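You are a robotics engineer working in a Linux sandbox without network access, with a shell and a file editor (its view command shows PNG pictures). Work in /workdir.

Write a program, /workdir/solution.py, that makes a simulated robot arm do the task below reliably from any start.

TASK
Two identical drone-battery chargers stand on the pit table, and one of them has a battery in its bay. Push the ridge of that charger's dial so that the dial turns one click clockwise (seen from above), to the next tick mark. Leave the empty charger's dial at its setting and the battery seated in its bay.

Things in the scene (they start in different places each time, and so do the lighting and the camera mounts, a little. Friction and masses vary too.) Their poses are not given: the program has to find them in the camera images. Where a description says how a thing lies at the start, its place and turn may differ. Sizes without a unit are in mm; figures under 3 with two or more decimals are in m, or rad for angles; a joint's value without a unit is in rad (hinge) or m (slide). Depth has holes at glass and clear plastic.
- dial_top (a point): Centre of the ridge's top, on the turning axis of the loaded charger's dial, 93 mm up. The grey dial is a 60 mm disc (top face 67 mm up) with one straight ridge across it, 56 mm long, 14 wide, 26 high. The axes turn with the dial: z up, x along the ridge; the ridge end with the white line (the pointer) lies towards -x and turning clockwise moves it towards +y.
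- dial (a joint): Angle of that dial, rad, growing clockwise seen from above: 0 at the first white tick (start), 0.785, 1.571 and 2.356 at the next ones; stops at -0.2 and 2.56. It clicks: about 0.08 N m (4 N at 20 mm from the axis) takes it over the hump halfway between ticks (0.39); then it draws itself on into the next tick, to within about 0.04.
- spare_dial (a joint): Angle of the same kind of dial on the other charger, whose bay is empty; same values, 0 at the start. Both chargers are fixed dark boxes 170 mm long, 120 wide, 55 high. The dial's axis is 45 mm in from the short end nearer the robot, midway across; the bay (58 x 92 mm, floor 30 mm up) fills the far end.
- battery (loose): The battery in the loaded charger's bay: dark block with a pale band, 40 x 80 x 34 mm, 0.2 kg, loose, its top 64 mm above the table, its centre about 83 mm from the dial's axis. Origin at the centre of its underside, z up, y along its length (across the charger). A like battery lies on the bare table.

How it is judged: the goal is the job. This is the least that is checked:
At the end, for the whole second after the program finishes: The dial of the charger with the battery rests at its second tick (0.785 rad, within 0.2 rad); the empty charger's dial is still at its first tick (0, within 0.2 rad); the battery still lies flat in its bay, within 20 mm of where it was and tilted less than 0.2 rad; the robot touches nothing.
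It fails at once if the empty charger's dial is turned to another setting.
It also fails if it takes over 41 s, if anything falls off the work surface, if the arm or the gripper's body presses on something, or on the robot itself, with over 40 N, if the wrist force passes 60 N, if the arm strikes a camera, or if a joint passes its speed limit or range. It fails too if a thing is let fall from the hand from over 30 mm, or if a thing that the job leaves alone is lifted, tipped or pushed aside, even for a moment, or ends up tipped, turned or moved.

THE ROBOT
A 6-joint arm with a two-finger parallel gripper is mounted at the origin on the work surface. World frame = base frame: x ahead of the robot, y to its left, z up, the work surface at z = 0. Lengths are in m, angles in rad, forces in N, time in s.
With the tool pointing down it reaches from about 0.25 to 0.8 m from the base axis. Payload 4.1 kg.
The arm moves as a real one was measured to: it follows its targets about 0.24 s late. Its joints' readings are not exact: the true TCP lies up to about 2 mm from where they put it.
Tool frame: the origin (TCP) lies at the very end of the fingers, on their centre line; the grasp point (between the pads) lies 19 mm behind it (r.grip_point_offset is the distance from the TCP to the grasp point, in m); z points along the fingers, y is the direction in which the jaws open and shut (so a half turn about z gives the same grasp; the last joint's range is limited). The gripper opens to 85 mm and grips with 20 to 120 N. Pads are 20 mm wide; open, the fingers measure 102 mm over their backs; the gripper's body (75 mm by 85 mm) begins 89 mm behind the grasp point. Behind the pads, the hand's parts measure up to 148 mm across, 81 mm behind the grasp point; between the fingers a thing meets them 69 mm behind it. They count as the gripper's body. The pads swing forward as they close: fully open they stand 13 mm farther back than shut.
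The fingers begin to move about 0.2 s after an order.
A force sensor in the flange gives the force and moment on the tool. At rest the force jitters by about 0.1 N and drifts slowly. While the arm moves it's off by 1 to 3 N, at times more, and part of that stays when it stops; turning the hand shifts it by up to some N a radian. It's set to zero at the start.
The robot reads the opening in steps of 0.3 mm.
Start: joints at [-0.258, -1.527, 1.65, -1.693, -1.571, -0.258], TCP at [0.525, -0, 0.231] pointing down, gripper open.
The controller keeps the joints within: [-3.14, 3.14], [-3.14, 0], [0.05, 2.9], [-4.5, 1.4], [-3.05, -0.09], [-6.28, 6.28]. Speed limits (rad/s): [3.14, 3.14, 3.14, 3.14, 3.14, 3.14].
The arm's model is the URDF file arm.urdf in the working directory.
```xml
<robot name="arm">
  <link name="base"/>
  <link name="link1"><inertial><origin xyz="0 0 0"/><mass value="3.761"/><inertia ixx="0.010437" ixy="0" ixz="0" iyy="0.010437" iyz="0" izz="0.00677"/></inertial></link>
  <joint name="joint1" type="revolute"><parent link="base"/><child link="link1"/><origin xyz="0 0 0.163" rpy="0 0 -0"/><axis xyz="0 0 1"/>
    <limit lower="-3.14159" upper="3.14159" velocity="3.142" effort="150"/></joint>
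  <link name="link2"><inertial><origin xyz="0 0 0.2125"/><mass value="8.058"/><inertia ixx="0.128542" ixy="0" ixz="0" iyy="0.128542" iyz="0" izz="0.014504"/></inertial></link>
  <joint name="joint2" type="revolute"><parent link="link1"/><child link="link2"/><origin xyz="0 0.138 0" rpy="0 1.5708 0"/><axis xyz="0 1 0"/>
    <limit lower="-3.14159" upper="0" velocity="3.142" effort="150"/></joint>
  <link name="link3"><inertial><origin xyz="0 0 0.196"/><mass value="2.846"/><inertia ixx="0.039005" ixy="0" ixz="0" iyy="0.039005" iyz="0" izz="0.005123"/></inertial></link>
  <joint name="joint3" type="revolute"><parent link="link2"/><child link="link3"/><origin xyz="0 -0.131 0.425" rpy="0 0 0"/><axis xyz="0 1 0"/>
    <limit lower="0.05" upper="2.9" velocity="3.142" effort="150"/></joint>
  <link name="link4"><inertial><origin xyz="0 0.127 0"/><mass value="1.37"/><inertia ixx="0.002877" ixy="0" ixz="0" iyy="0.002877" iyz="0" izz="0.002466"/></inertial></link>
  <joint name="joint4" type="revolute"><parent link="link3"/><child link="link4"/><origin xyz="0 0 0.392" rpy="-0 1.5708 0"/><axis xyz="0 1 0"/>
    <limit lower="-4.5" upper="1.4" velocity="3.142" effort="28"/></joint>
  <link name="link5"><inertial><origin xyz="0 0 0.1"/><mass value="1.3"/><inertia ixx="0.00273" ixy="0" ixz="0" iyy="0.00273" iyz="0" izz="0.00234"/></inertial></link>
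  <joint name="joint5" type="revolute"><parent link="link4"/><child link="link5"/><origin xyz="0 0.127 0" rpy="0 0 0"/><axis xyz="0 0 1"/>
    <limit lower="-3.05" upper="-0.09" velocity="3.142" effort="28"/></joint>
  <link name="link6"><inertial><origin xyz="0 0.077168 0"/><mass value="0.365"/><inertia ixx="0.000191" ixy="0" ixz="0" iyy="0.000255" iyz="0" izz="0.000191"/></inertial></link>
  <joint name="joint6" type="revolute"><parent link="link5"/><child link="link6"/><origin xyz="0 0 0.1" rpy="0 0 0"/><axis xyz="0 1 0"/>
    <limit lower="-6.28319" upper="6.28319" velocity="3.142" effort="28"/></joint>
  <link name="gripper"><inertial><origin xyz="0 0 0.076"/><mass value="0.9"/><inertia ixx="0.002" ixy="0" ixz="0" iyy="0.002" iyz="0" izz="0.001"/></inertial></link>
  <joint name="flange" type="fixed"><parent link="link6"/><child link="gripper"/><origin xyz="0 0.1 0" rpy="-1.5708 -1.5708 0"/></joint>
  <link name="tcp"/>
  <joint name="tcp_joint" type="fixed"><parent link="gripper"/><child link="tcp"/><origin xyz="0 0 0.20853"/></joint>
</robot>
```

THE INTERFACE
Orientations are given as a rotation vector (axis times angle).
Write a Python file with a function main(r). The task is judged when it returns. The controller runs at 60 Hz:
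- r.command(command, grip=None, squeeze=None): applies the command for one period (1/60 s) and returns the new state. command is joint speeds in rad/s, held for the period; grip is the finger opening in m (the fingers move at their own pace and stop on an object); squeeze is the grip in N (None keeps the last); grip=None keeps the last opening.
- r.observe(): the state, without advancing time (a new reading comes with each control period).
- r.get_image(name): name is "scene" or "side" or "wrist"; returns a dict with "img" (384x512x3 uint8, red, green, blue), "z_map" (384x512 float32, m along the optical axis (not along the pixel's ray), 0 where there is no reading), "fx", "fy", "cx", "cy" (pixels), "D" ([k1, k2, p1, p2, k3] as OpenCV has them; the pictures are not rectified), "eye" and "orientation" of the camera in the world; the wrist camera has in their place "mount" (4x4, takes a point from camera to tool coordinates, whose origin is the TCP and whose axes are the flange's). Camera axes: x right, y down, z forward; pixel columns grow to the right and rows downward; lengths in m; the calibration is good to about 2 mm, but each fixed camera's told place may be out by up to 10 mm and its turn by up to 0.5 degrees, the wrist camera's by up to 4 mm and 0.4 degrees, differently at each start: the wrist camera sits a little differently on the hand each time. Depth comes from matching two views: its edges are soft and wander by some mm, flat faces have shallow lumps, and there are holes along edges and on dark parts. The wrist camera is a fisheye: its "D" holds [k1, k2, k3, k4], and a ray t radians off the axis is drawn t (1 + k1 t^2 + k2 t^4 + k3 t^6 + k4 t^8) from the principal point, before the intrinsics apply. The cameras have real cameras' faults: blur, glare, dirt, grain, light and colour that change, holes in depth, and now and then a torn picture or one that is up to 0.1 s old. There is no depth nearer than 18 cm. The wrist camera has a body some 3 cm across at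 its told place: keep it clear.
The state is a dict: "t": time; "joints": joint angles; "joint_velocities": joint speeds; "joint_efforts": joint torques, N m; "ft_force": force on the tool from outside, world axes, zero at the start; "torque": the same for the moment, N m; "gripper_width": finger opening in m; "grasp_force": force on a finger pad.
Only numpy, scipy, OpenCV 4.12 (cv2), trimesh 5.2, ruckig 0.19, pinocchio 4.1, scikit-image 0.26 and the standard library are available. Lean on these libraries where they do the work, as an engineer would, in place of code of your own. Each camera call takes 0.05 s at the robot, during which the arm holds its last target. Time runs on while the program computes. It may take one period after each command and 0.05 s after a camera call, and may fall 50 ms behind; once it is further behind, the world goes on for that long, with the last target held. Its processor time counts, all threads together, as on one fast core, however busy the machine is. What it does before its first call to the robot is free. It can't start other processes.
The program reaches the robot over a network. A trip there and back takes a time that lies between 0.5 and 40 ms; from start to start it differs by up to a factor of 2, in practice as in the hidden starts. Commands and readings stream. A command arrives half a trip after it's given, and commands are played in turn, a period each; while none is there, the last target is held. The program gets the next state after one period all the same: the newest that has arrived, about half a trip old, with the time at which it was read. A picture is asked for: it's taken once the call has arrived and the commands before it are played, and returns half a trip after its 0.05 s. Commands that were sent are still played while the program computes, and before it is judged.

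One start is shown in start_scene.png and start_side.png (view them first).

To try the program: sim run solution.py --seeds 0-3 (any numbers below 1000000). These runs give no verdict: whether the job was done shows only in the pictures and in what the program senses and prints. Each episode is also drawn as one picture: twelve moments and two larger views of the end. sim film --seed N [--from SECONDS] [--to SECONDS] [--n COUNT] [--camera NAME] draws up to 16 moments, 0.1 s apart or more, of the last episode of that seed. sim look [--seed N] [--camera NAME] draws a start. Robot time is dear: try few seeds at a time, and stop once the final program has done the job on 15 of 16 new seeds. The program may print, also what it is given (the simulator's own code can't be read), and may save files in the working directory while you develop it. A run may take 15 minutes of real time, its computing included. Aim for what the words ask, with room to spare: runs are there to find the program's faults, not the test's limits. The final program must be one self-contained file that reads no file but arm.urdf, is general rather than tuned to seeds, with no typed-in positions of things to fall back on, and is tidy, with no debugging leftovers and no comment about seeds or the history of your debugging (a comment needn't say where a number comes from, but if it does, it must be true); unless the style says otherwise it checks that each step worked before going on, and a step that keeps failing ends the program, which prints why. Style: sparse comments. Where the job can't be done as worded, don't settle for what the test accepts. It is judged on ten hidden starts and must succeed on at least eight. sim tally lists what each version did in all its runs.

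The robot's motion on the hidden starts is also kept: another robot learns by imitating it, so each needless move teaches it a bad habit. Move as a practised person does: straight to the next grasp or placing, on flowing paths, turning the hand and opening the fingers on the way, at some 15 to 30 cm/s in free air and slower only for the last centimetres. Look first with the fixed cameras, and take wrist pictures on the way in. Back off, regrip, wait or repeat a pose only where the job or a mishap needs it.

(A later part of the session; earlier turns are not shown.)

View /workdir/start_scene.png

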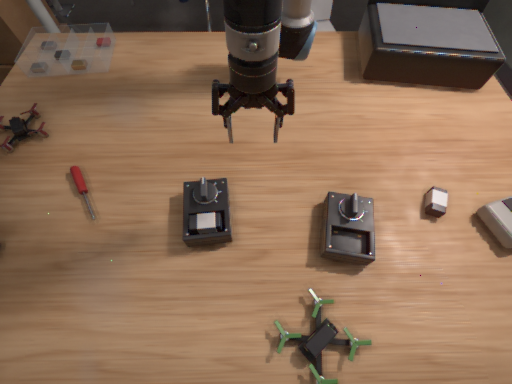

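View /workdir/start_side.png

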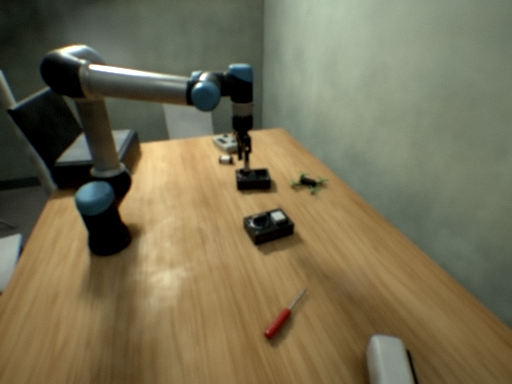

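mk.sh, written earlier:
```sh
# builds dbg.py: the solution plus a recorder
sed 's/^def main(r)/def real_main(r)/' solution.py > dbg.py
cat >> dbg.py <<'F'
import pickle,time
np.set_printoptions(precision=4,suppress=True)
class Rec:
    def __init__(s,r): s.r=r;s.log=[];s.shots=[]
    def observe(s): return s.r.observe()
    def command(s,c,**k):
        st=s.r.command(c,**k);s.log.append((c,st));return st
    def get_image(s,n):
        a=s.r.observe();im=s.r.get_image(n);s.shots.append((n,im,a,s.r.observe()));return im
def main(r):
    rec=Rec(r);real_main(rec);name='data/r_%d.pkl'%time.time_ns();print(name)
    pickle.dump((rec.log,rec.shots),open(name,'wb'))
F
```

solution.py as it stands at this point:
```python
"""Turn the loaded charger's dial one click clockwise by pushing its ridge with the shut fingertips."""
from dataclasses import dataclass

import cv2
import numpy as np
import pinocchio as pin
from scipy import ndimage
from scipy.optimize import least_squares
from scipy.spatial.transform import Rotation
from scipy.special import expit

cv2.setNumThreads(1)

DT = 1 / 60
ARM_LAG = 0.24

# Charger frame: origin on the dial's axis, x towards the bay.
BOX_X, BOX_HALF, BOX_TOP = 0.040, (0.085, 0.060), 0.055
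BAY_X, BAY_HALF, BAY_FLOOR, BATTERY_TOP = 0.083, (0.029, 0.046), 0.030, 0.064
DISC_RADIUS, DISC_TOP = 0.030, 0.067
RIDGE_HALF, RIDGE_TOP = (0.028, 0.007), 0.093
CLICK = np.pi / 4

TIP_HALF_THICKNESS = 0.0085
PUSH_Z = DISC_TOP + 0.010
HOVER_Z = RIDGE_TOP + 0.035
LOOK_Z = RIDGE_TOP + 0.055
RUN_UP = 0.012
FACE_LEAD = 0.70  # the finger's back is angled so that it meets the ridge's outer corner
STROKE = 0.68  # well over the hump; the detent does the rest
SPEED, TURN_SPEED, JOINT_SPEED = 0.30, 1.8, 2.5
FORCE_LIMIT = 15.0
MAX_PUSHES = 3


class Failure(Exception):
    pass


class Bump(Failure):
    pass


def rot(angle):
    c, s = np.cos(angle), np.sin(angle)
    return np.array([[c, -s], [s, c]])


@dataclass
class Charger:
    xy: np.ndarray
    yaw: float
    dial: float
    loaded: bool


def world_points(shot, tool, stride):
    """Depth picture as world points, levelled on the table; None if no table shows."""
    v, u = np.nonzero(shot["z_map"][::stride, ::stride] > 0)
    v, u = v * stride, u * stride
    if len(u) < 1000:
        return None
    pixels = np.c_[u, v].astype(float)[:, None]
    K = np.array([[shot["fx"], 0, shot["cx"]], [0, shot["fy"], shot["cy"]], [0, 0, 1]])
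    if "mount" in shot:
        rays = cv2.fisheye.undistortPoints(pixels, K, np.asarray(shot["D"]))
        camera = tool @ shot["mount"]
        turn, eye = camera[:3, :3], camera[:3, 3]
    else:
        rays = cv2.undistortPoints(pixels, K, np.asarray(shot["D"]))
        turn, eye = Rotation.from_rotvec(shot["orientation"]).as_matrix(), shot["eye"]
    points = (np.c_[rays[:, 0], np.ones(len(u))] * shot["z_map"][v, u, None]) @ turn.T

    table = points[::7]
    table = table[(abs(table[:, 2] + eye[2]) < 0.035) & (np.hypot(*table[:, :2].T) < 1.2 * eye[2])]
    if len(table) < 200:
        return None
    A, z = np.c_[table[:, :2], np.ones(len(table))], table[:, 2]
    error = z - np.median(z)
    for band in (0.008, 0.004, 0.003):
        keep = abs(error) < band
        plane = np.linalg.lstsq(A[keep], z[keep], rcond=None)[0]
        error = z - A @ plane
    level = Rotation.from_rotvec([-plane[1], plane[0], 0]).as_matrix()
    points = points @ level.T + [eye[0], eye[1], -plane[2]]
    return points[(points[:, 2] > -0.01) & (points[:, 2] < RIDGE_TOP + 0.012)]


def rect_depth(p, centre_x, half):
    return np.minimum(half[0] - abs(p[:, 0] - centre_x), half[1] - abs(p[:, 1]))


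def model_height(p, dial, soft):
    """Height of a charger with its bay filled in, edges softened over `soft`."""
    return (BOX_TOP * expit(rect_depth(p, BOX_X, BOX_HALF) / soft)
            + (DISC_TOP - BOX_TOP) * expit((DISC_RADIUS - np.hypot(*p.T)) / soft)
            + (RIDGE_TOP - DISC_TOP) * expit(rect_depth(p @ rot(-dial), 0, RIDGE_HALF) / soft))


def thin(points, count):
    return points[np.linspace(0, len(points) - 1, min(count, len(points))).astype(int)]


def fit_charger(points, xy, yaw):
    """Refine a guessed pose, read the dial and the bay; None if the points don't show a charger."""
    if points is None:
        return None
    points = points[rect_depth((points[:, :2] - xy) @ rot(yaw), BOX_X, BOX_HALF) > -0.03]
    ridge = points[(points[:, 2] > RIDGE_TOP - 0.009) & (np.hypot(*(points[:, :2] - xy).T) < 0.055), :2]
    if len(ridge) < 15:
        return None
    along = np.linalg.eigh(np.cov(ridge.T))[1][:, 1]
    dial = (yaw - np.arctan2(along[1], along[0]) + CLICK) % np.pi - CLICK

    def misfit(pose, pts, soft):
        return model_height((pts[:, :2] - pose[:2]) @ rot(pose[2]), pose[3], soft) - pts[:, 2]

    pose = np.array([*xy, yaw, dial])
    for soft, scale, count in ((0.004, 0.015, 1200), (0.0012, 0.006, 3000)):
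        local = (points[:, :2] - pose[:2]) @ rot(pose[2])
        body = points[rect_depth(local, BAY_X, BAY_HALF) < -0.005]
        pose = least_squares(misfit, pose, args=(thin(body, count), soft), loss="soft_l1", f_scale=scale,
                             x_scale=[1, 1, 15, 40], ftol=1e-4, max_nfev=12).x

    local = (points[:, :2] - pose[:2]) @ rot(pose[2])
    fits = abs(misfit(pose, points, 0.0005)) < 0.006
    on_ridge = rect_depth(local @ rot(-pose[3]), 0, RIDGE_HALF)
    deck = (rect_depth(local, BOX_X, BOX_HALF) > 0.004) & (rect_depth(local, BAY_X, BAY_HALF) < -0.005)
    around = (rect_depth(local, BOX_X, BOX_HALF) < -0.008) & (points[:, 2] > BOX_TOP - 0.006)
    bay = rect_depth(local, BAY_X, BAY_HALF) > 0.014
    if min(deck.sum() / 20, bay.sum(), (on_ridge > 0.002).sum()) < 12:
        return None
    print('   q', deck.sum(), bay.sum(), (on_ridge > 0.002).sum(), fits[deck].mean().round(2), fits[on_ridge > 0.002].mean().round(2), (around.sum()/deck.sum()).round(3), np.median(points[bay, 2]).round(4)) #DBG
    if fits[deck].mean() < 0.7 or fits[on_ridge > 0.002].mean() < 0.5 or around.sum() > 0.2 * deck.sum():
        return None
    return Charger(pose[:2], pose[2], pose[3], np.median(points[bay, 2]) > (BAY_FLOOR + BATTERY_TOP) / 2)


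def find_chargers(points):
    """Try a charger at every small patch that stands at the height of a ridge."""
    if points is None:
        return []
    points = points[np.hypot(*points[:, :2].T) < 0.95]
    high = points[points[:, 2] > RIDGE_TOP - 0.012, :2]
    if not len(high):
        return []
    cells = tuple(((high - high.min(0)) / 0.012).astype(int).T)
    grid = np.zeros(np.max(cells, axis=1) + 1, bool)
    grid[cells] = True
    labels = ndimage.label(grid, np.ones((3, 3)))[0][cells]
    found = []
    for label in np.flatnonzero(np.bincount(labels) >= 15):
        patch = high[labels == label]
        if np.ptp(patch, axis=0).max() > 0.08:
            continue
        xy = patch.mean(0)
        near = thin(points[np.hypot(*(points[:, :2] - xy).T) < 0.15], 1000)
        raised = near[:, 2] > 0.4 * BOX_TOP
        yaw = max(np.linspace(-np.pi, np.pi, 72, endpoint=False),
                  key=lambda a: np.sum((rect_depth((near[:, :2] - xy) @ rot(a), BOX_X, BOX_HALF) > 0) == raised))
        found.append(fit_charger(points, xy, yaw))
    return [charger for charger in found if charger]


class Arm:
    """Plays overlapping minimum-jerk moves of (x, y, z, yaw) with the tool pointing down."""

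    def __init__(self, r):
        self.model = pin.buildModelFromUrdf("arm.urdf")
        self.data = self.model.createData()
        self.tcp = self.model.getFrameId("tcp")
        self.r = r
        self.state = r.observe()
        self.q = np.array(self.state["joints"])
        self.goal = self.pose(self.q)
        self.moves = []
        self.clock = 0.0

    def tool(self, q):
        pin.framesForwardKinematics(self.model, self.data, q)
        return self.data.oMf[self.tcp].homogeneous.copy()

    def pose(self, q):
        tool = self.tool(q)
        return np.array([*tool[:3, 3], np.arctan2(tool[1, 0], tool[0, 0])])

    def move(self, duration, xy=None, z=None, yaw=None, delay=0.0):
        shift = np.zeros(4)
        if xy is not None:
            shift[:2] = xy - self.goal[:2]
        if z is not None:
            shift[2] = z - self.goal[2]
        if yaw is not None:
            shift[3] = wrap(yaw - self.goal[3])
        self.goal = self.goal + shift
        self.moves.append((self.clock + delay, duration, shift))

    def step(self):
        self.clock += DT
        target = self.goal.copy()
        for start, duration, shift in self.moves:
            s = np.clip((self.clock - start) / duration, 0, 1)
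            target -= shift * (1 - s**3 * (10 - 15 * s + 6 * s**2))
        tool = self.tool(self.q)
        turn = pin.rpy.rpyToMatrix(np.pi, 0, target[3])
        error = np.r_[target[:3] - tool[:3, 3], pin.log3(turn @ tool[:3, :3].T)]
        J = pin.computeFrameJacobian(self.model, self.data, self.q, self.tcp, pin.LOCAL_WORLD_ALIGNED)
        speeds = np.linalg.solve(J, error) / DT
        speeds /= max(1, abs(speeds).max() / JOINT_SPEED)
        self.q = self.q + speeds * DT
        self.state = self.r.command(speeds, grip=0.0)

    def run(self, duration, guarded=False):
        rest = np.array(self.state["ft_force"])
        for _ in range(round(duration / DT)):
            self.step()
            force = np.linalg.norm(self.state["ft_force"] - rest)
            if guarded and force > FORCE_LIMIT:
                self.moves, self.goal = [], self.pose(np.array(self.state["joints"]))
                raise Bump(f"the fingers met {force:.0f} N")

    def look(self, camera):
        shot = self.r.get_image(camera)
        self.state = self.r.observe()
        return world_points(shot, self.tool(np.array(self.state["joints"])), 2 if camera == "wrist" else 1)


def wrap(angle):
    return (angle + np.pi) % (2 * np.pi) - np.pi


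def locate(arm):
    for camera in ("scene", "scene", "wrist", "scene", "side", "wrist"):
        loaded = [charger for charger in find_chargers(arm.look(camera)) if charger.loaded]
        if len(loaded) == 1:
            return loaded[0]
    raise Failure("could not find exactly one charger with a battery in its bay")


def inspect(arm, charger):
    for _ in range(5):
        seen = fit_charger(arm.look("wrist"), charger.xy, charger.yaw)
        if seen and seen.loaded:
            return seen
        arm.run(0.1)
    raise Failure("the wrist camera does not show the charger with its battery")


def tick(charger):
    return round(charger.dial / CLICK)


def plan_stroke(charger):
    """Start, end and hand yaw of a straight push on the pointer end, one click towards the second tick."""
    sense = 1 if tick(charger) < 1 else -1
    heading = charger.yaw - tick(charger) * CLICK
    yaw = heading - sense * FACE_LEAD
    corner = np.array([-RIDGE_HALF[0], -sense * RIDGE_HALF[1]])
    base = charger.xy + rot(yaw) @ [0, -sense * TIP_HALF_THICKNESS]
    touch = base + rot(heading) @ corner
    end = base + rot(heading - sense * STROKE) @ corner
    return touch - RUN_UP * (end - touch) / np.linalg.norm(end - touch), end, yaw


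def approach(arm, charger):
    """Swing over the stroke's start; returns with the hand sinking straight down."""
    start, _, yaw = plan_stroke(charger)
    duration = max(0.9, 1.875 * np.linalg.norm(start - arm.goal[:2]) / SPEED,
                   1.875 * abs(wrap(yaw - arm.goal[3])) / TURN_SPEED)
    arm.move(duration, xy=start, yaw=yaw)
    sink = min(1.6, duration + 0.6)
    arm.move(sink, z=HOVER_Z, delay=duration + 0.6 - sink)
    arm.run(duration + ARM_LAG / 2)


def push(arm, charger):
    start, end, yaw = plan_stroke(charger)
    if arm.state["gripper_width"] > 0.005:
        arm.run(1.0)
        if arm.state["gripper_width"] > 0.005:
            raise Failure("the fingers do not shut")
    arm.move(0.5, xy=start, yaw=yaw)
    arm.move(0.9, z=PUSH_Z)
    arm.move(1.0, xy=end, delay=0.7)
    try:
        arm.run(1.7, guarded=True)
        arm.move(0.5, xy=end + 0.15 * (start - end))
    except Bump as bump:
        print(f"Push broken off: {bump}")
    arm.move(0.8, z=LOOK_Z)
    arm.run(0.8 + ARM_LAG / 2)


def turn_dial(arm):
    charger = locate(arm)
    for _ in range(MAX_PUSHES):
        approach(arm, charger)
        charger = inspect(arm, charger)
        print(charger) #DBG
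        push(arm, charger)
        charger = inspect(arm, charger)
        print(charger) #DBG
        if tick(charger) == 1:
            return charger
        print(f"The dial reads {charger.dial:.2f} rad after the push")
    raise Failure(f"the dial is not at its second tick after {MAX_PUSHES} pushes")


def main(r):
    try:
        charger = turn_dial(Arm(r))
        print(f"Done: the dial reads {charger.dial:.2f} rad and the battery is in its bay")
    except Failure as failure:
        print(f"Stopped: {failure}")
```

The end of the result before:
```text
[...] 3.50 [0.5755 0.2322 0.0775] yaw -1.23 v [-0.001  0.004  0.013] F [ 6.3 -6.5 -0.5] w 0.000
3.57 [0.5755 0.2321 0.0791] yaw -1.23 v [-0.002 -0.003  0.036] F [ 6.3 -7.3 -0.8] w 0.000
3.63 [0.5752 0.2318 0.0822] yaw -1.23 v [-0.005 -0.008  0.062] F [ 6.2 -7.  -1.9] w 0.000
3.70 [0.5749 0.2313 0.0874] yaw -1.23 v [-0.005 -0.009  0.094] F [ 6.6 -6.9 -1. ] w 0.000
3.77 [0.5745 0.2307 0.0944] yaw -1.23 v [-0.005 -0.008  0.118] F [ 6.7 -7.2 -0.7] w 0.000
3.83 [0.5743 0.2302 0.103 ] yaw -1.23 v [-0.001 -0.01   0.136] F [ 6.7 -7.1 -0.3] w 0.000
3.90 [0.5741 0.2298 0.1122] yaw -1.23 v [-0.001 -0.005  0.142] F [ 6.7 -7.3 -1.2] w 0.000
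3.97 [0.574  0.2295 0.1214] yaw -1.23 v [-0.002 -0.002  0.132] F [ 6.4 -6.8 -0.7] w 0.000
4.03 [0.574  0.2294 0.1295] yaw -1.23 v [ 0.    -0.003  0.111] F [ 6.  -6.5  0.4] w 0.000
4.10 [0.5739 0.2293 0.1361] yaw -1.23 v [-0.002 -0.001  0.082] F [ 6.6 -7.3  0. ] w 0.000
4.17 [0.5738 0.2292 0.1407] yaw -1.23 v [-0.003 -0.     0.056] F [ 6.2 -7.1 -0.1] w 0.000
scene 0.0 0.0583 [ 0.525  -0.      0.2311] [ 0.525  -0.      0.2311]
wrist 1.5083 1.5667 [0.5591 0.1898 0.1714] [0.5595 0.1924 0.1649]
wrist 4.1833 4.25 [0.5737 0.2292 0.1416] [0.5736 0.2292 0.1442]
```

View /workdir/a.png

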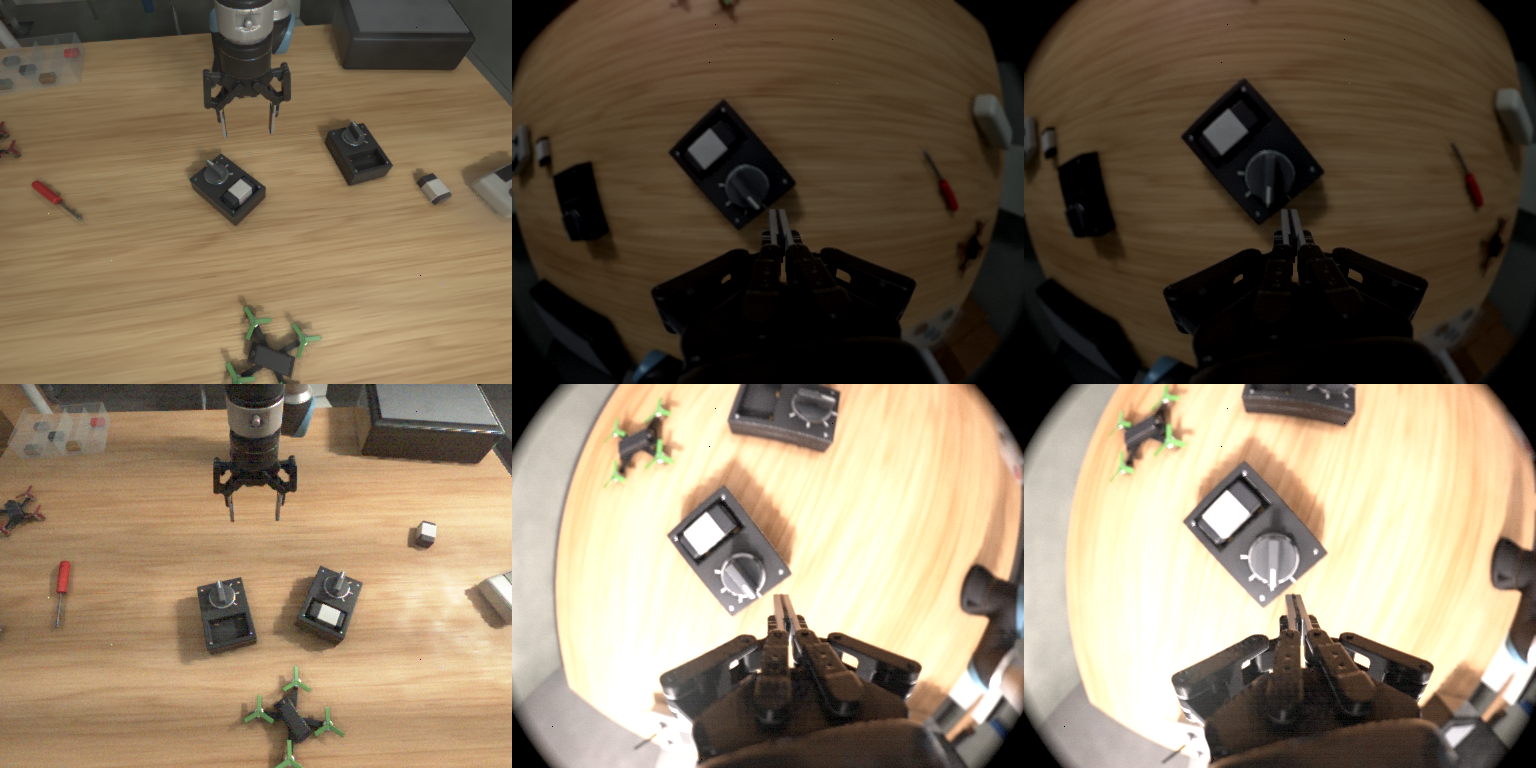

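```bash
cd /workdir; cat > geo.py <<'E'
import numpy as np,itertools
def rot(a): return np.array([[np.cos(a),-np.sin(a)],[np.sin(a),np.cos(a)]])
TH=np.arange(0,1.5,.01)
def box(h): return np.array([[1,1],[1,-1],[-1,-1],[-1,1]])*h
RS=np.array([rot(-t) for t in TH]);RC=np.einsum('tij,kj->tki',RS,box([28,7]))
def overlap(c,lead):
    F=rot(-lead);fc=box([10,8.5])@F.T+c
    a=np.einsum('kj,tji->tki',fc,RS);b=(RC-c)@F
    sep=((a.min(1)>[28,7])|(a.max(1)<[-28,-7])).any(1)|((b.min(1)>[10,8.5])|(b.max(1)<[-10,-8.5])).any(1)
    return ~sep
def sim(s,e,lead):
    if overlap(s,lead)[0]: return -1
    i=0
    for u in np.linspace(0,1,25):
        o=overlap(s+u*(e-s),lead)
        while i<149 and o[i]: i+=1
    return TH[i]
for lead,inset,stroke in itertools.product((0.1,.25,.4),(0,2,4),(.55,.6,.68)):
    base=rot(-lead)@[inset,-8.5];c=np.array([-28,-7]);t=base+c;e=base+rot(-stroke)@c;s=t-12*(e-t)/np.linalg.norm(e-t)
    out=[]
    for R in (4,6,8):
        v=[sim(s+d,e+d,lead) for d in [R*rot(a)[:,0] for a in np.arange(0,6.28,.4)]];out.append('%d: %.2f-%.2f'%(R,min(v),max(v)))
    print(lead,inset,stroke,'nom %.2f'%sim(s,e,lead),out)
E
python geo.py
```

```text
0.1 0 0.55 nom 0.79 ['4: 0.58-1.02', '6: 0.47-1.16', '8: 0.36-1.31']
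0.1 0 0.6 nom 0.86 ['4: 0.65-1.09', '6: 0.55-1.23', '8: 0.44-1.37']
0.1 0 0.68 nom 0.97 ['4: 0.76-1.20', '6: 0.66-1.32', '8: 0.56-1.47']
0.1 2 0.55 nom 0.87 ['4: 0.63-1.14', '6: 0.52-1.30', '8: 0.40-1.49']
0.1 2 0.6 nom 0.94 ['4: 0.71-1.21', '6: 0.59-1.36', '8: 0.48-1.49']
0.1 2 0.68 nom 1.06 ['4: 0.83-1.32', '6: 0.72-1.47', '8: 0.61-1.49']
0.1 4 0.55 nom 0.97 ['4: 0.69-1.29', '6: 0.57-1.49', '8: 0.43-1.49']
0.1 4 0.6 nom 1.05 ['4: 0.78-1.36', '6: 0.65-1.49', '8: 0.53-1.49']
0.1 4 0.68 nom 1.17 ['4: 0.92-1.46', '6: 0.79-1.49', '8: 0.67-1.49']
0.25 0 0.55 nom 0.72 ['4: 0.50-0.96', '6: 0.39-1.10', '8: 0.29-1.25']
0.25 0 0.6 nom 0.79 ['4: 0.58-1.03', '6: 0.47-1.17', '8: 0.36-1.32']
0.25 0 0.68 nom 0.91 ['4: 0.69-1.15', '6: 0.59-1.28', '8: 0.49-1.43']
0.25 2 0.55 nom 0.78 ['4: 0.53-1.06', '6: 0.41-1.23', '8: 0.29-1.43']
0.25 2 0.6 nom 0.86 ['4: 0.61-1.14', '6: 0.50-1.30', '8: 0.38-1.49']
0.25 2 0.68 nom 0.99 ['4: 0.74-1.26', '6: 0.63-1.42', '8: 0.52-1.49']
0.25 4 0.55 nom 0.85 ['4: 0.57-1.19', '6: 0.43-1.41', '8: 0.29-1.49']
0.25 4 0.6 nom 0.94 ['4: 0.66-1.28', '6: 0.53-1.49', '8: 0.39-1.49']
0.25 4 0.68 nom 1.08 ['4: 0.81-1.40', '6: 0.67-1.49', '8: 0.55-1.49']
0.4 0 0.55 nom 0.64 ['4: 0.42-0.88', '6: 0.34-1.01', '8: 0.27-1.17']
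0.4 0 0.6 nom 0.72 ['4: 0.50-0.95', '6: 0.40-1.09', '8: 0.32-1.25']
0.4 0 0.68 nom 0.84 ['4: 0.62-1.08', '6: 0.52-1.22', '8: 0.41-1.36']
0.4 2 0.55 nom 0.67 ['4: 0.42-0.94', '6: 0.34-1.12', '8: 0.27-1.32']
0.4 2 0.6 nom 0.76 ['4: 0.51-1.03', '6: 0.40-1.21', '8: 0.32-1.41']
0.4 2 0.68 nom 0.89 ['4: 0.64-1.17', '6: 0.53-1.34', '8: 0.41-1.49']
0.4 4 0.55 nom 0.71 ['4: 0.42-1.04', '6: 0.34-1.27', '8: 0.27-1.49']
0.4 4 0.6 nom 0.81 ['4: 0.53-1.15', '6: 0.40-1.36', '8: 0.32-1.49']
0.4 4 0.68 nom 0.96 ['4: 0.68-1.30', '6: 0.55-1.49', '8: 0.41-1.49']
```

```bash
cd /workdir; sed -i '/^def sim/,$d' geo.py; cat >> geo.py <<'E'
def sim(s,e,l0,l1,tr=None):
    if overlap(s,l0)[0]: return -1
    i=0
    for u in np.linspace(0,1,30):
        l=l0+u*(l1-l0);o=overlap(s+u*(e-s),l)
        while i<149 and o[i]: i+=1
        if tr is not None and 0<i<36: tr.append(l-TH[i])
    return TH[i]
for (l0,l1),inset,stroke in itertools.product(((.3,.3),(0,.6),(-.1,.7),(-.2,.8)),(-2,0,2),(.62,.7)):
    c=np.array([-28,-7]);s=c+rot(-l0)@[inset,-8.5]+[0,-12];e=rot(-stroke)@c+rot(-l1)@[inset,-8.5]
    out=[];tr=[]
    for R in (4,6,8):
        v=[sim(s+d,e+d,l0,l1) for d in [R*rot(a)[:,0] for a in np.arange(0,6.28,.4)]];out.append('%d: %.2f-%.2f'%(R,min(v),max(v)))
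    print(l0,l1,inset,stroke,'nom %.2f'%sim(s,e,l0,l1,tr),out,np.round([tr[0],tr[-1]],2))
E
python geo.py
```

```text
0.3 0.3 -2 0.62 nom 0.75 ['4: 0.56-0.96', '6: 0.46-1.08', '8: 0.36-1.21'] [ 0.28 -0.02]
0.3 0.3 -2 0.7 nom 0.86 ['4: 0.66-1.07', '6: 0.57-1.19', '8: 0.48-1.31'] [ 0.28 -0.05]
0.3 0.3 0 0.62 nom 0.80 ['4: 0.58-1.04', '6: 0.48-1.18', '8: 0.37-1.33'] [ 0.28 -0.02]
0.3 0.3 0 0.7 nom 0.92 ['4: 0.70-1.16', '6: 0.60-1.29', '8: 0.50-1.44'] [0.28 0.  ]
0.3 0.3 2 0.62 nom 0.86 ['4: 0.61-1.14', '6: 0.50-1.30', '8: 0.37-1.49'] [ 0.28 -0.03]
0.3 0.3 2 0.7 nom 0.99 ['4: 0.74-1.27', '6: 0.63-1.43', '8: 0.52-1.49'] [0.28 0.  ]
0 0.6 -2 0.62 nom 0.63 ['4: 0.48-0.84', '6: 0.41-0.95', '8: 0.33-1.08'] [0.22 0.08]
0 0.6 -2 0.7 nom 0.75 ['4: 0.56-0.95', '6: 0.49-1.07', '8: 0.42-1.20'] [0.2  0.04]
0 0.6 0 0.62 nom 0.64 ['4: 0.48-0.87', '6: 0.41-1.00', '8: 0.33-1.16'] [0.22 0.08]
0 0.6 0 0.7 nom 0.76 ['4: 0.56-1.00', '6: 0.49-1.14', '8: 0.42-1.29'] [0.2  0.04]
0 0.6 2 0.62 nom 0.64 ['4: 0.48-0.91', '6: 0.41-1.07', '8: 0.33-1.26'] [0.22 0.08]
0 0.6 2 0.7 nom 0.78 ['4: 0.56-1.06', '6: 0.49-1.22', '8: 0.42-1.42'] [0.2  0.04]
-0.1 0.7 -2 0.62 nom 0.62 ['4: 0.47-0.80', '6: 0.39-0.91', '8: 0.31-1.03'] [0.19 0.1 ]
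-0.1 0.7 -2 0.7 nom 0.70 ['4: 0.56-0.91', '6: 0.48-1.02', '8: 0.40-1.15'] [0.16 0.07]
-0.1 0.7 0 0.62 nom 0.62 ['4: 0.47-0.81', '6: 0.39-0.93', '8: 0.31-1.08'] [0.19 0.1 ]
-0.1 0.7 0 0.7 nom 0.70 ['4: 0.56-0.94', '6: 0.48-1.07', '8: 0.40-1.22'] [0.16 0.07]
-0.1 0.7 2 0.62 nom 0.62 ['4: 0.47-0.83', '6: 0.39-0.97', '8: 0.31-1.16'] [0.19 0.1 ]
-0.1 0.7 2 0.7 nom 0.70 ['4: 0.56-0.97', '6: 0.48-1.13', '8: 0.40-1.32'] [0.16 0.07]
-0.2 0.8 -2 0.62 nom 0.63 ['4: 0.47-0.77', '6: 0.38-0.87', '8: 0.29-0.98'] [0.16 0.13]
-0.2 0.8 -2 0.7 nom 0.70 ['4: 0.55-0.87', '6: 0.47-0.98', '8: 0.39-1.10'] [0.13 0.08]
-0.2 0.8 0 0.62 nom 0.63 ['4: 0.47-0.77', '6: 0.38-0.87', '8: 0.29-1.00'] [0.16 0.13]
-0.2 0.8 0 0.7 nom 0.70 ['4: 0.55-0.88', '6: 0.47-1.00', '8: 0.39-1.15'] [0.13 0.08]
-0.2 0.8 2 0.62 nom 0.63 ['4: 0.47-0.77', '6: 0.38-0.88', '8: 0.29-1.04'] [0.16 0.14]
-0.2 0.8 2 0.7 nom 0.70 ['4: 0.55-0.89', '6: 0.47-1.03', '8: 0.39-1.22'] [0.13 0.08]
```

```bash
cd /workdir; python - <<'E'
s=open('solution.py').read()
def rep(a,b):
    global s
    assert s.count(a)==1,a
    s=s.replace(a,b)
import re
s=re.sub(r'FACE_LEAD = .*\n','PUSH_RADIUS = 0.029  # the middle of the finger meets the end of the ridge\n',s)
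rep('STROKE = 0.68','STROKE = 0.70')
rep('FORCE_LIMIT = 15.0','FORCE_LIMIT = 20.0')
rep('ARM_LAG = 0.24\n','ARM_LAG = 0.24\nPICTURE_AGE = 0.06\n')
rep('''        shot = self.r.get_image(camera)
        self.state = self.r.observe()
        return world_points(shot, self.tool(np.array(self.state["joints"])), 2 if camera == "wrist" else 1)
''','''        before = self.r.observe()
        shot = self.r.get_image(camera)
        self.state = after = self.r.observe()
        back = PICTURE_AGE / max(after["t"] - before["t"], PICTURE_AGE)
        joints = back * np.array(before["joints"]) + (1 - back) * np.array(after["joints"])
        return world_points(shot, self.tool(joints), 2 if camera == "wrist" else 1)
''')
s=s[:s.index('def plan_stroke')]+'''def plan_stroke(charger):
    """(xy, yaw) at both ends of a push on the pointer end, one click towards the second tick.

    The hand turns with the dial, so the finger's back stays nearly flat on the ridge.
    """
    sense = 1 if tick(charger) < 1 else -1
    first = charger.yaw - tick(charger) * CLICK
    last = first - sense * STROKE
    side = RIDGE_HALF[1] + TIP_HALF_THICKNESS
    return ((charger.xy + rot(first) @ [-PUSH_RADIUS, -sense * (side + RUN_UP)], first),
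            (charger.xy + rot(last) @ [-PUSH_RADIUS, -sense * side], last))


def approach(arm, charger):
    """Swing over the stroke's start; returns with the hand sinking straight down."""
    (start, yaw), _ = plan_stroke(charger)
    duration = max(0.9, PEAK_TO_MEAN * np.linalg.norm(start - arm.goal[:2]) / SPEED,
                   PEAK_TO_MEAN * abs(wrap(yaw - arm.goal[3])) / TURN_SPEED)
    arm.move(duration, xy=start, yaw=yaw)
    sink = min(1.7, duration + 0.7)
    arm.move(sink, z=HOVER_Z, delay=duration + 0.7 - sink)
    arm.run(duration + ARM_LAG)
    if arm.state["gripper_width"] > 0.005:
        raise Failure("the fingers did not shut")


def push(arm, charger):
    (start, first), (end, last) = plan_stroke(charger)
    arm.move(0.5, xy=start, yaw=first)
    arm.move(0.9, z=PUSH_Z)
    arm.move(1.1, xy=end, yaw=last, delay=0.7)
    try:
        arm.run(1.8, guarded=True)
        arm.move(0.5, xy=end + 0.15 * (start - end))
    except Bump as bump:
        print(f"Push broken off: {bump}")
    arm.move(0.8, z=LOOK_Z)
    arm.run(0.8 + ARM_LAG / 2)


def turn_dial(arm):
    charger = locate(arm)
    for _ in range(MAX_TRIES):
        approach(arm, charger)
        planned = tick(charger)
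        print(charger) #DBG
        charger = inspect(arm, charger)
        print(charger) #DBG
        if tick(charger) == planned != 1:
            push(arm, charger)
            charger = inspect(arm, charger)
            print(charger) #DBG
        if abs(charger.dial - CLICK) < DIAL_TOLERANCE:
            return charger
        print(f"The dial reads {charger.dial:.2f} rad")
    raise Failure(f"the dial is not at its second tick after {MAX_TRIES} tries")


'''+s[s.index('def main'):]
rep('MAX_PUSHES = 3','DIAL_TOLERANCE = 0.2\nMAX_TRIES = 3')
rep('FORCE_LIMIT = 20.0','PEAK_TO_MEAN = 1.875  # speed ratio of a minimum-jerk move\nFORCE_LIMIT = 20.0')
open('solution.py','w').write(s)
E
rm data/r_*; sh mk.sh; sim run dbg.py --seeds 2-7 | sed 's/np.float64//g'
cat > fo.py <<'E'
import pickle,glob,sys,cv2,numpy as np,pinocchio as pin
np.set_printoptions(precision=1,suppress=True,linewidth=200)
m=pin.buildModelFromUrdf('arm.urdf');D=m.createData()
def fk(q):
    pin.framesForwardKinematics(m,D,q);return D.oMf[m.getFrameId('tcp')].homogeneous.copy()
ims=[]
for f in sorted(glob.glob('data/r_*')):
    log,shots=pickle.load(open(f,'rb'))
    P=np.array([fk(s['joints'])[:3,3] for _,s in log]);F=np.array([s['ft_force'] for _,s in log])
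    k=np.flatnonzero(P[:,2]<.082);d=np.linalg.norm(P[k,:2]-P[k[0],:2],axis=1)*1e3
    print(f);print(' mm',d[::4]);print(' N ',np.linalg.norm(F[k]-F[k[:5]].mean(0),axis=1)[::4])
    im=shots[-1][1]['img'][60:260,150:350,::-1].astype(float);ims.append(cv2.resize((255*(im/im.max())**.6).astype('u1'),(400,400),interpolation=cv2.INTER_CUBIC))
while len(ims)%3: ims.append(ims[0]*0)
cv2.imwrite('a.png',np.vstack([np.hstack(ims[i:i+3]) for i in range(0,len(ims),3)]))
E
python fo.py
```

View /workdir/a.png

```text
seed 2: ran (5.42 s, 0.08 s of it while the program computed)
  peaks (forces smoothed over 0.04 s; joint_speed as a share of its limit): {'wrist_N': 6.58, 'joint_speed': 0.56}
  printed:
       q 974 162 54 0.87 0.8 0.0 0.0297
       q 1158 226 54 0.92 0.93 0.0 0.0643
    Charger(xy=array([0.4851, 0.0791]), yaw=(-0.8433065600473758), dial=(-0.04031922618707216), loaded=np.True_)
       q 1295 239 79 0.99 1.0 0.002 0.0641
    Charger(xy=array([0.4868, 0.0802]), yaw=(-0.8477632403970286), dial=(0.018889222438722195), loaded=np.True_)
       q 1524 278 99 0.99 1.0 0.001 0.0641
    Charger(xy=array([0.4881, 0.08  ]), yaw=(-0.8477903274244867), dial=(0.7606556929711974), loaded=np.True_)
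    Done: the dial reads 0.76 rad and the battery is in its bay
    data/r_1799221171420674805.pkl
seed 3: ran (5.87 s, 0.08 s of it while the program computed)
  peaks (forces smoothed over 0.04 s; joint_speed as a share of its limit): {'wrist_N': 7.31, 'joint_speed': 0.37}
  printed:
       q 1142 237 48 0.92 1.0 0.0 0.0641
       q 1450 267 80 0.94 0.86 0.0 0.03
    Charger(xy=array([ 0.4733, -0.1777]), yaw=(-0.3009103965602644), dial=(0.010417970301295515), loaded=np.True_)
       q 1283 242 84 0.99 1.0 0.002 0.0641
    Charger(xy=array([ 0.4727, -0.1827]), yaw=(-0.2938910782118894), dial=(0.009203625853193778), loaded=np.True_)
       q 1527 288 99 0.98 1.0 0.001 0.064
    Charger(xy=array([ 0.4722, -0.182 ]), yaw=(-0.30215679253537175), dial=(0.7491257735527369), loaded=np.True_)
    Done: the dial reads 0.75 rad and the battery is in its bay
    data/r_1799221171515465323.pkl
seed 4: ran (5.43 s, 0.09 s of it while the program computed)
  peaks (forces smoothed over 0.04 s; joint_speed as a share of its limit): {'wrist_N': 6.88, 'joint_speed': 0.41}
  printed:
       q 1220 234 64 0.88 0.89 0.0 0.0307
       q 1467 294 72 0.95 0.92 0.0 0.0639
    Charger(xy=array([0.585 , 0.1196]), yaw=(-0.5182484298469116), dial=(-0.007419517819955741), loaded=np.True_)
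       q 1296 229 78 0.98 1.0 0.001 0.0642
    Charger(xy=array([0.5875, 0.1188]), yaw=(-0.5162718044534503), dial=(-0.014073124045716447), loaded=np.True_)
       q 1495 277 93 0.99 1.0 0.001 0.0642
    Charger(xy=array([0.5868, 0.1173]), yaw=(-0.5151488939411653), dial=(0.7564237304466385), loaded=np.True_)
    Done: the dial reads 0.76 rad and the battery is in its bay
    data/r_1799221171085875986.pkl
seed 5: ran (6.47 s, 0.09 s of it while the program computed)
  peaks (forces smoothed over 0.04 s; joint_speed as a share of its limit): {'wrist_N': 6.75, 'joint_speed': 0.36}
  printed:
       q 1495 305 57 0.91 1.0 0.0 0.0642
       q 1783 345 87 0.96 1.0 0.0 0.0304
    Charger(xy=array([ 0.5703, -0.2848]), yaw=(-0.22731044774007036), dial=(0.018908010091763055), loaded=np.True_)
       q 1081 262 69 0.98 1.0 0.001 0.0645
    Charger(xy=array([ 0.5679, -0.2862]), yaw=(-0.21717222044597287), dial=(0.036497887432552355), loaded=np.True_)
       q 1322 266 88 0.97 1.0 0.0 0.0643
    Charger(xy=array([ 0.5661, -0.288 ]), yaw=(-0.22917995969173552), dial=(0.7455367975940798), loaded=np.True_)
    Done: the dial reads 0.75 rad and the battery is in its bay
    data/r_1799221171977542604.pkl
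seed 6: ran (5.48 s, 0.07 s of it while the program computed)
  peaks (forces smoothed over 0.04 s; joint_speed as a share of its limit): {'wrist_N': 6.74, 'joint_speed': 0.38}
  printed:
       q 1114 225 57 0.93 0.82 0.001 0.065
       q 1373 263 57 0.93 1.0 0.0 0.0306
    Charger(xy=array([0.4522, 0.1387]), yaw=(-0.07334102209797105), dial=(-0.010441277306748596), loaded=np.True_)
       q 1339 258 81 0.99 1.0 0.0 0.0642
    Charger(xy=array([0.4517, 0.1373]), yaw=(-0.07868832715386129), dial=(0.009444489079227764), loaded=np.True_)
       q 1563 283 101 0.99 1.0 0.0 0.0642
    Charger(xy=array([0.4509, 0.1369]), yaw=(-0.08864091387047127), dial=(0.7568998534502396), loaded=np.True_)
    Done: the dial reads 0.76 rad and the battery is in its bay
    data/r_1799221176936843481.pkl
seed 7: ran (5.43 s, 0.07 s of it while the program computed)
  peaks (forces smoothed over 0.04 s; joint_speed as a share of its limit): {'wrist_N': 6.72, 'joint_speed': 0.37}
  printed:
       q 1421 306 64 0.95 0.92 0.0 0.064
       q 1472 296 75 0.93 0.96 0.0 0.0297
    Charger(xy=array([ 0.5416, -0.1115]), yaw=(-0.2848817076002908), dial=(0.00774599710087613), loaded=np.True_)
       q 1294 247 79 0.98 1.0 0.001 0.064
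    Charger(xy=array([ 0.544 , -0.1119]), yaw=(-0.25520575140539503), dial=(0.0068490268469374), loaded=np.True_)
       q 1537 286 101 0.99 1.0 0.0 0.0639
    Charger(xy=array([ 0.545 , -0.1138]), yaw=(-0.2692843974956941), dial=(0.747791969584964), loaded=np.True_)
    Done: the dial reads 0.75 rad and the battery is in its bay
    data/r_1799221177114314308.pkl
seed 2 drawn, picture: /workdir/pics/film_14_2.png
seed 3 drawn, picture: /workdir/pics/film_14_3.png
seed 4 drawn, picture: /workdir/pics/film_14_4.png
seed 5 drawn, picture: /workdir/pics/film_14_5.png
seed 6 drawn, picture: /workdir/pics/film_14_6.png
seed 7 drawn, picture: /workdir/pics/film_14_7.png
6 run
data/r_1799221171085875986.pkl
 mm [ 0.   0.6  1.8  3.5  5.8  8.6 11.8 14.9 18.3 21.8 25.  27.8 30.  31.5 32.5 33.1 33.2 33. ]
 N  [0.6 0.2 0.5 0.6 0.9 0.6 1.1 5.9 7.2 5.6 2.9 2.2 3.1 2.5 2.6 2.5 3.2 3.2]
data/r_1799221171420674805.pkl
 mm [ 0.   0.6  1.8  3.5  5.8  8.6 11.8 15.  18.4 21.8 25.  27.7 30.  31.5 32.5 33.1 33.2 32.9]
 N  [0.2 0.1 0.7 0.5 0.4 1.4 1.  4.9 7.7 7.5 4.  2.2 1.3 1.4 1.4 1.1 0.9 1.3]
data/r_1799221171515465323.pkl
 mm [ 0.   0.6  1.8  3.5  5.7  8.5 11.7 15.1 18.3 21.6 24.8 27.7 29.9 31.5 32.5 33.1 33.3 33. ]
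 N  [0.2 0.3 1.2 0.8 1.1 1.3 1.  5.2 7.8 8.2 5.9 1.8 0.9 1.2 0.8 1.  1.1 1.1]
data/r_1799221171977542604.pkl
 mm [ 0.   0.6  1.6  3.3  5.5  8.2 11.4 14.5 17.8 21.2 24.5 27.5 29.8 31.4 32.5 33.1 33.4 33.1]
 N  [0.5 0.4 0.6 0.9 0.5 1.1 1.1 4.1 5.2 5.2 1.7 2.  2.  2.4 2.2 2.4 3.2 2. ]
data/r_1799221176936843481.pkl
 mm [ 0.   0.6  1.8  3.5  5.8  8.6 11.8 15.1 18.4 21.7 24.9 27.7 29.9 31.5 32.5 33.1 33.3 33. ]
 N  [0.2 0.2 1.4 1.1 1.5 1.6 2.2 5.7 6.9 7.6 4.1 2.7 3.  3.  3.5 3.5 3.4 4.1]
data/r_1799221177114314308.pkl
 mm [ 0.   0.6  1.7  3.3  5.5  8.3 11.4 14.5 17.9 21.4 24.7 27.6 29.8 31.4 32.5 33.1 33.4 33.2]
 N  [0.2 0.4 0.7 0.6 1.5 1.4 1.6 6.3 7.6 7.2 4.1 2.  2.9 2.6 2.8 2.3 2.9 2.3]
```

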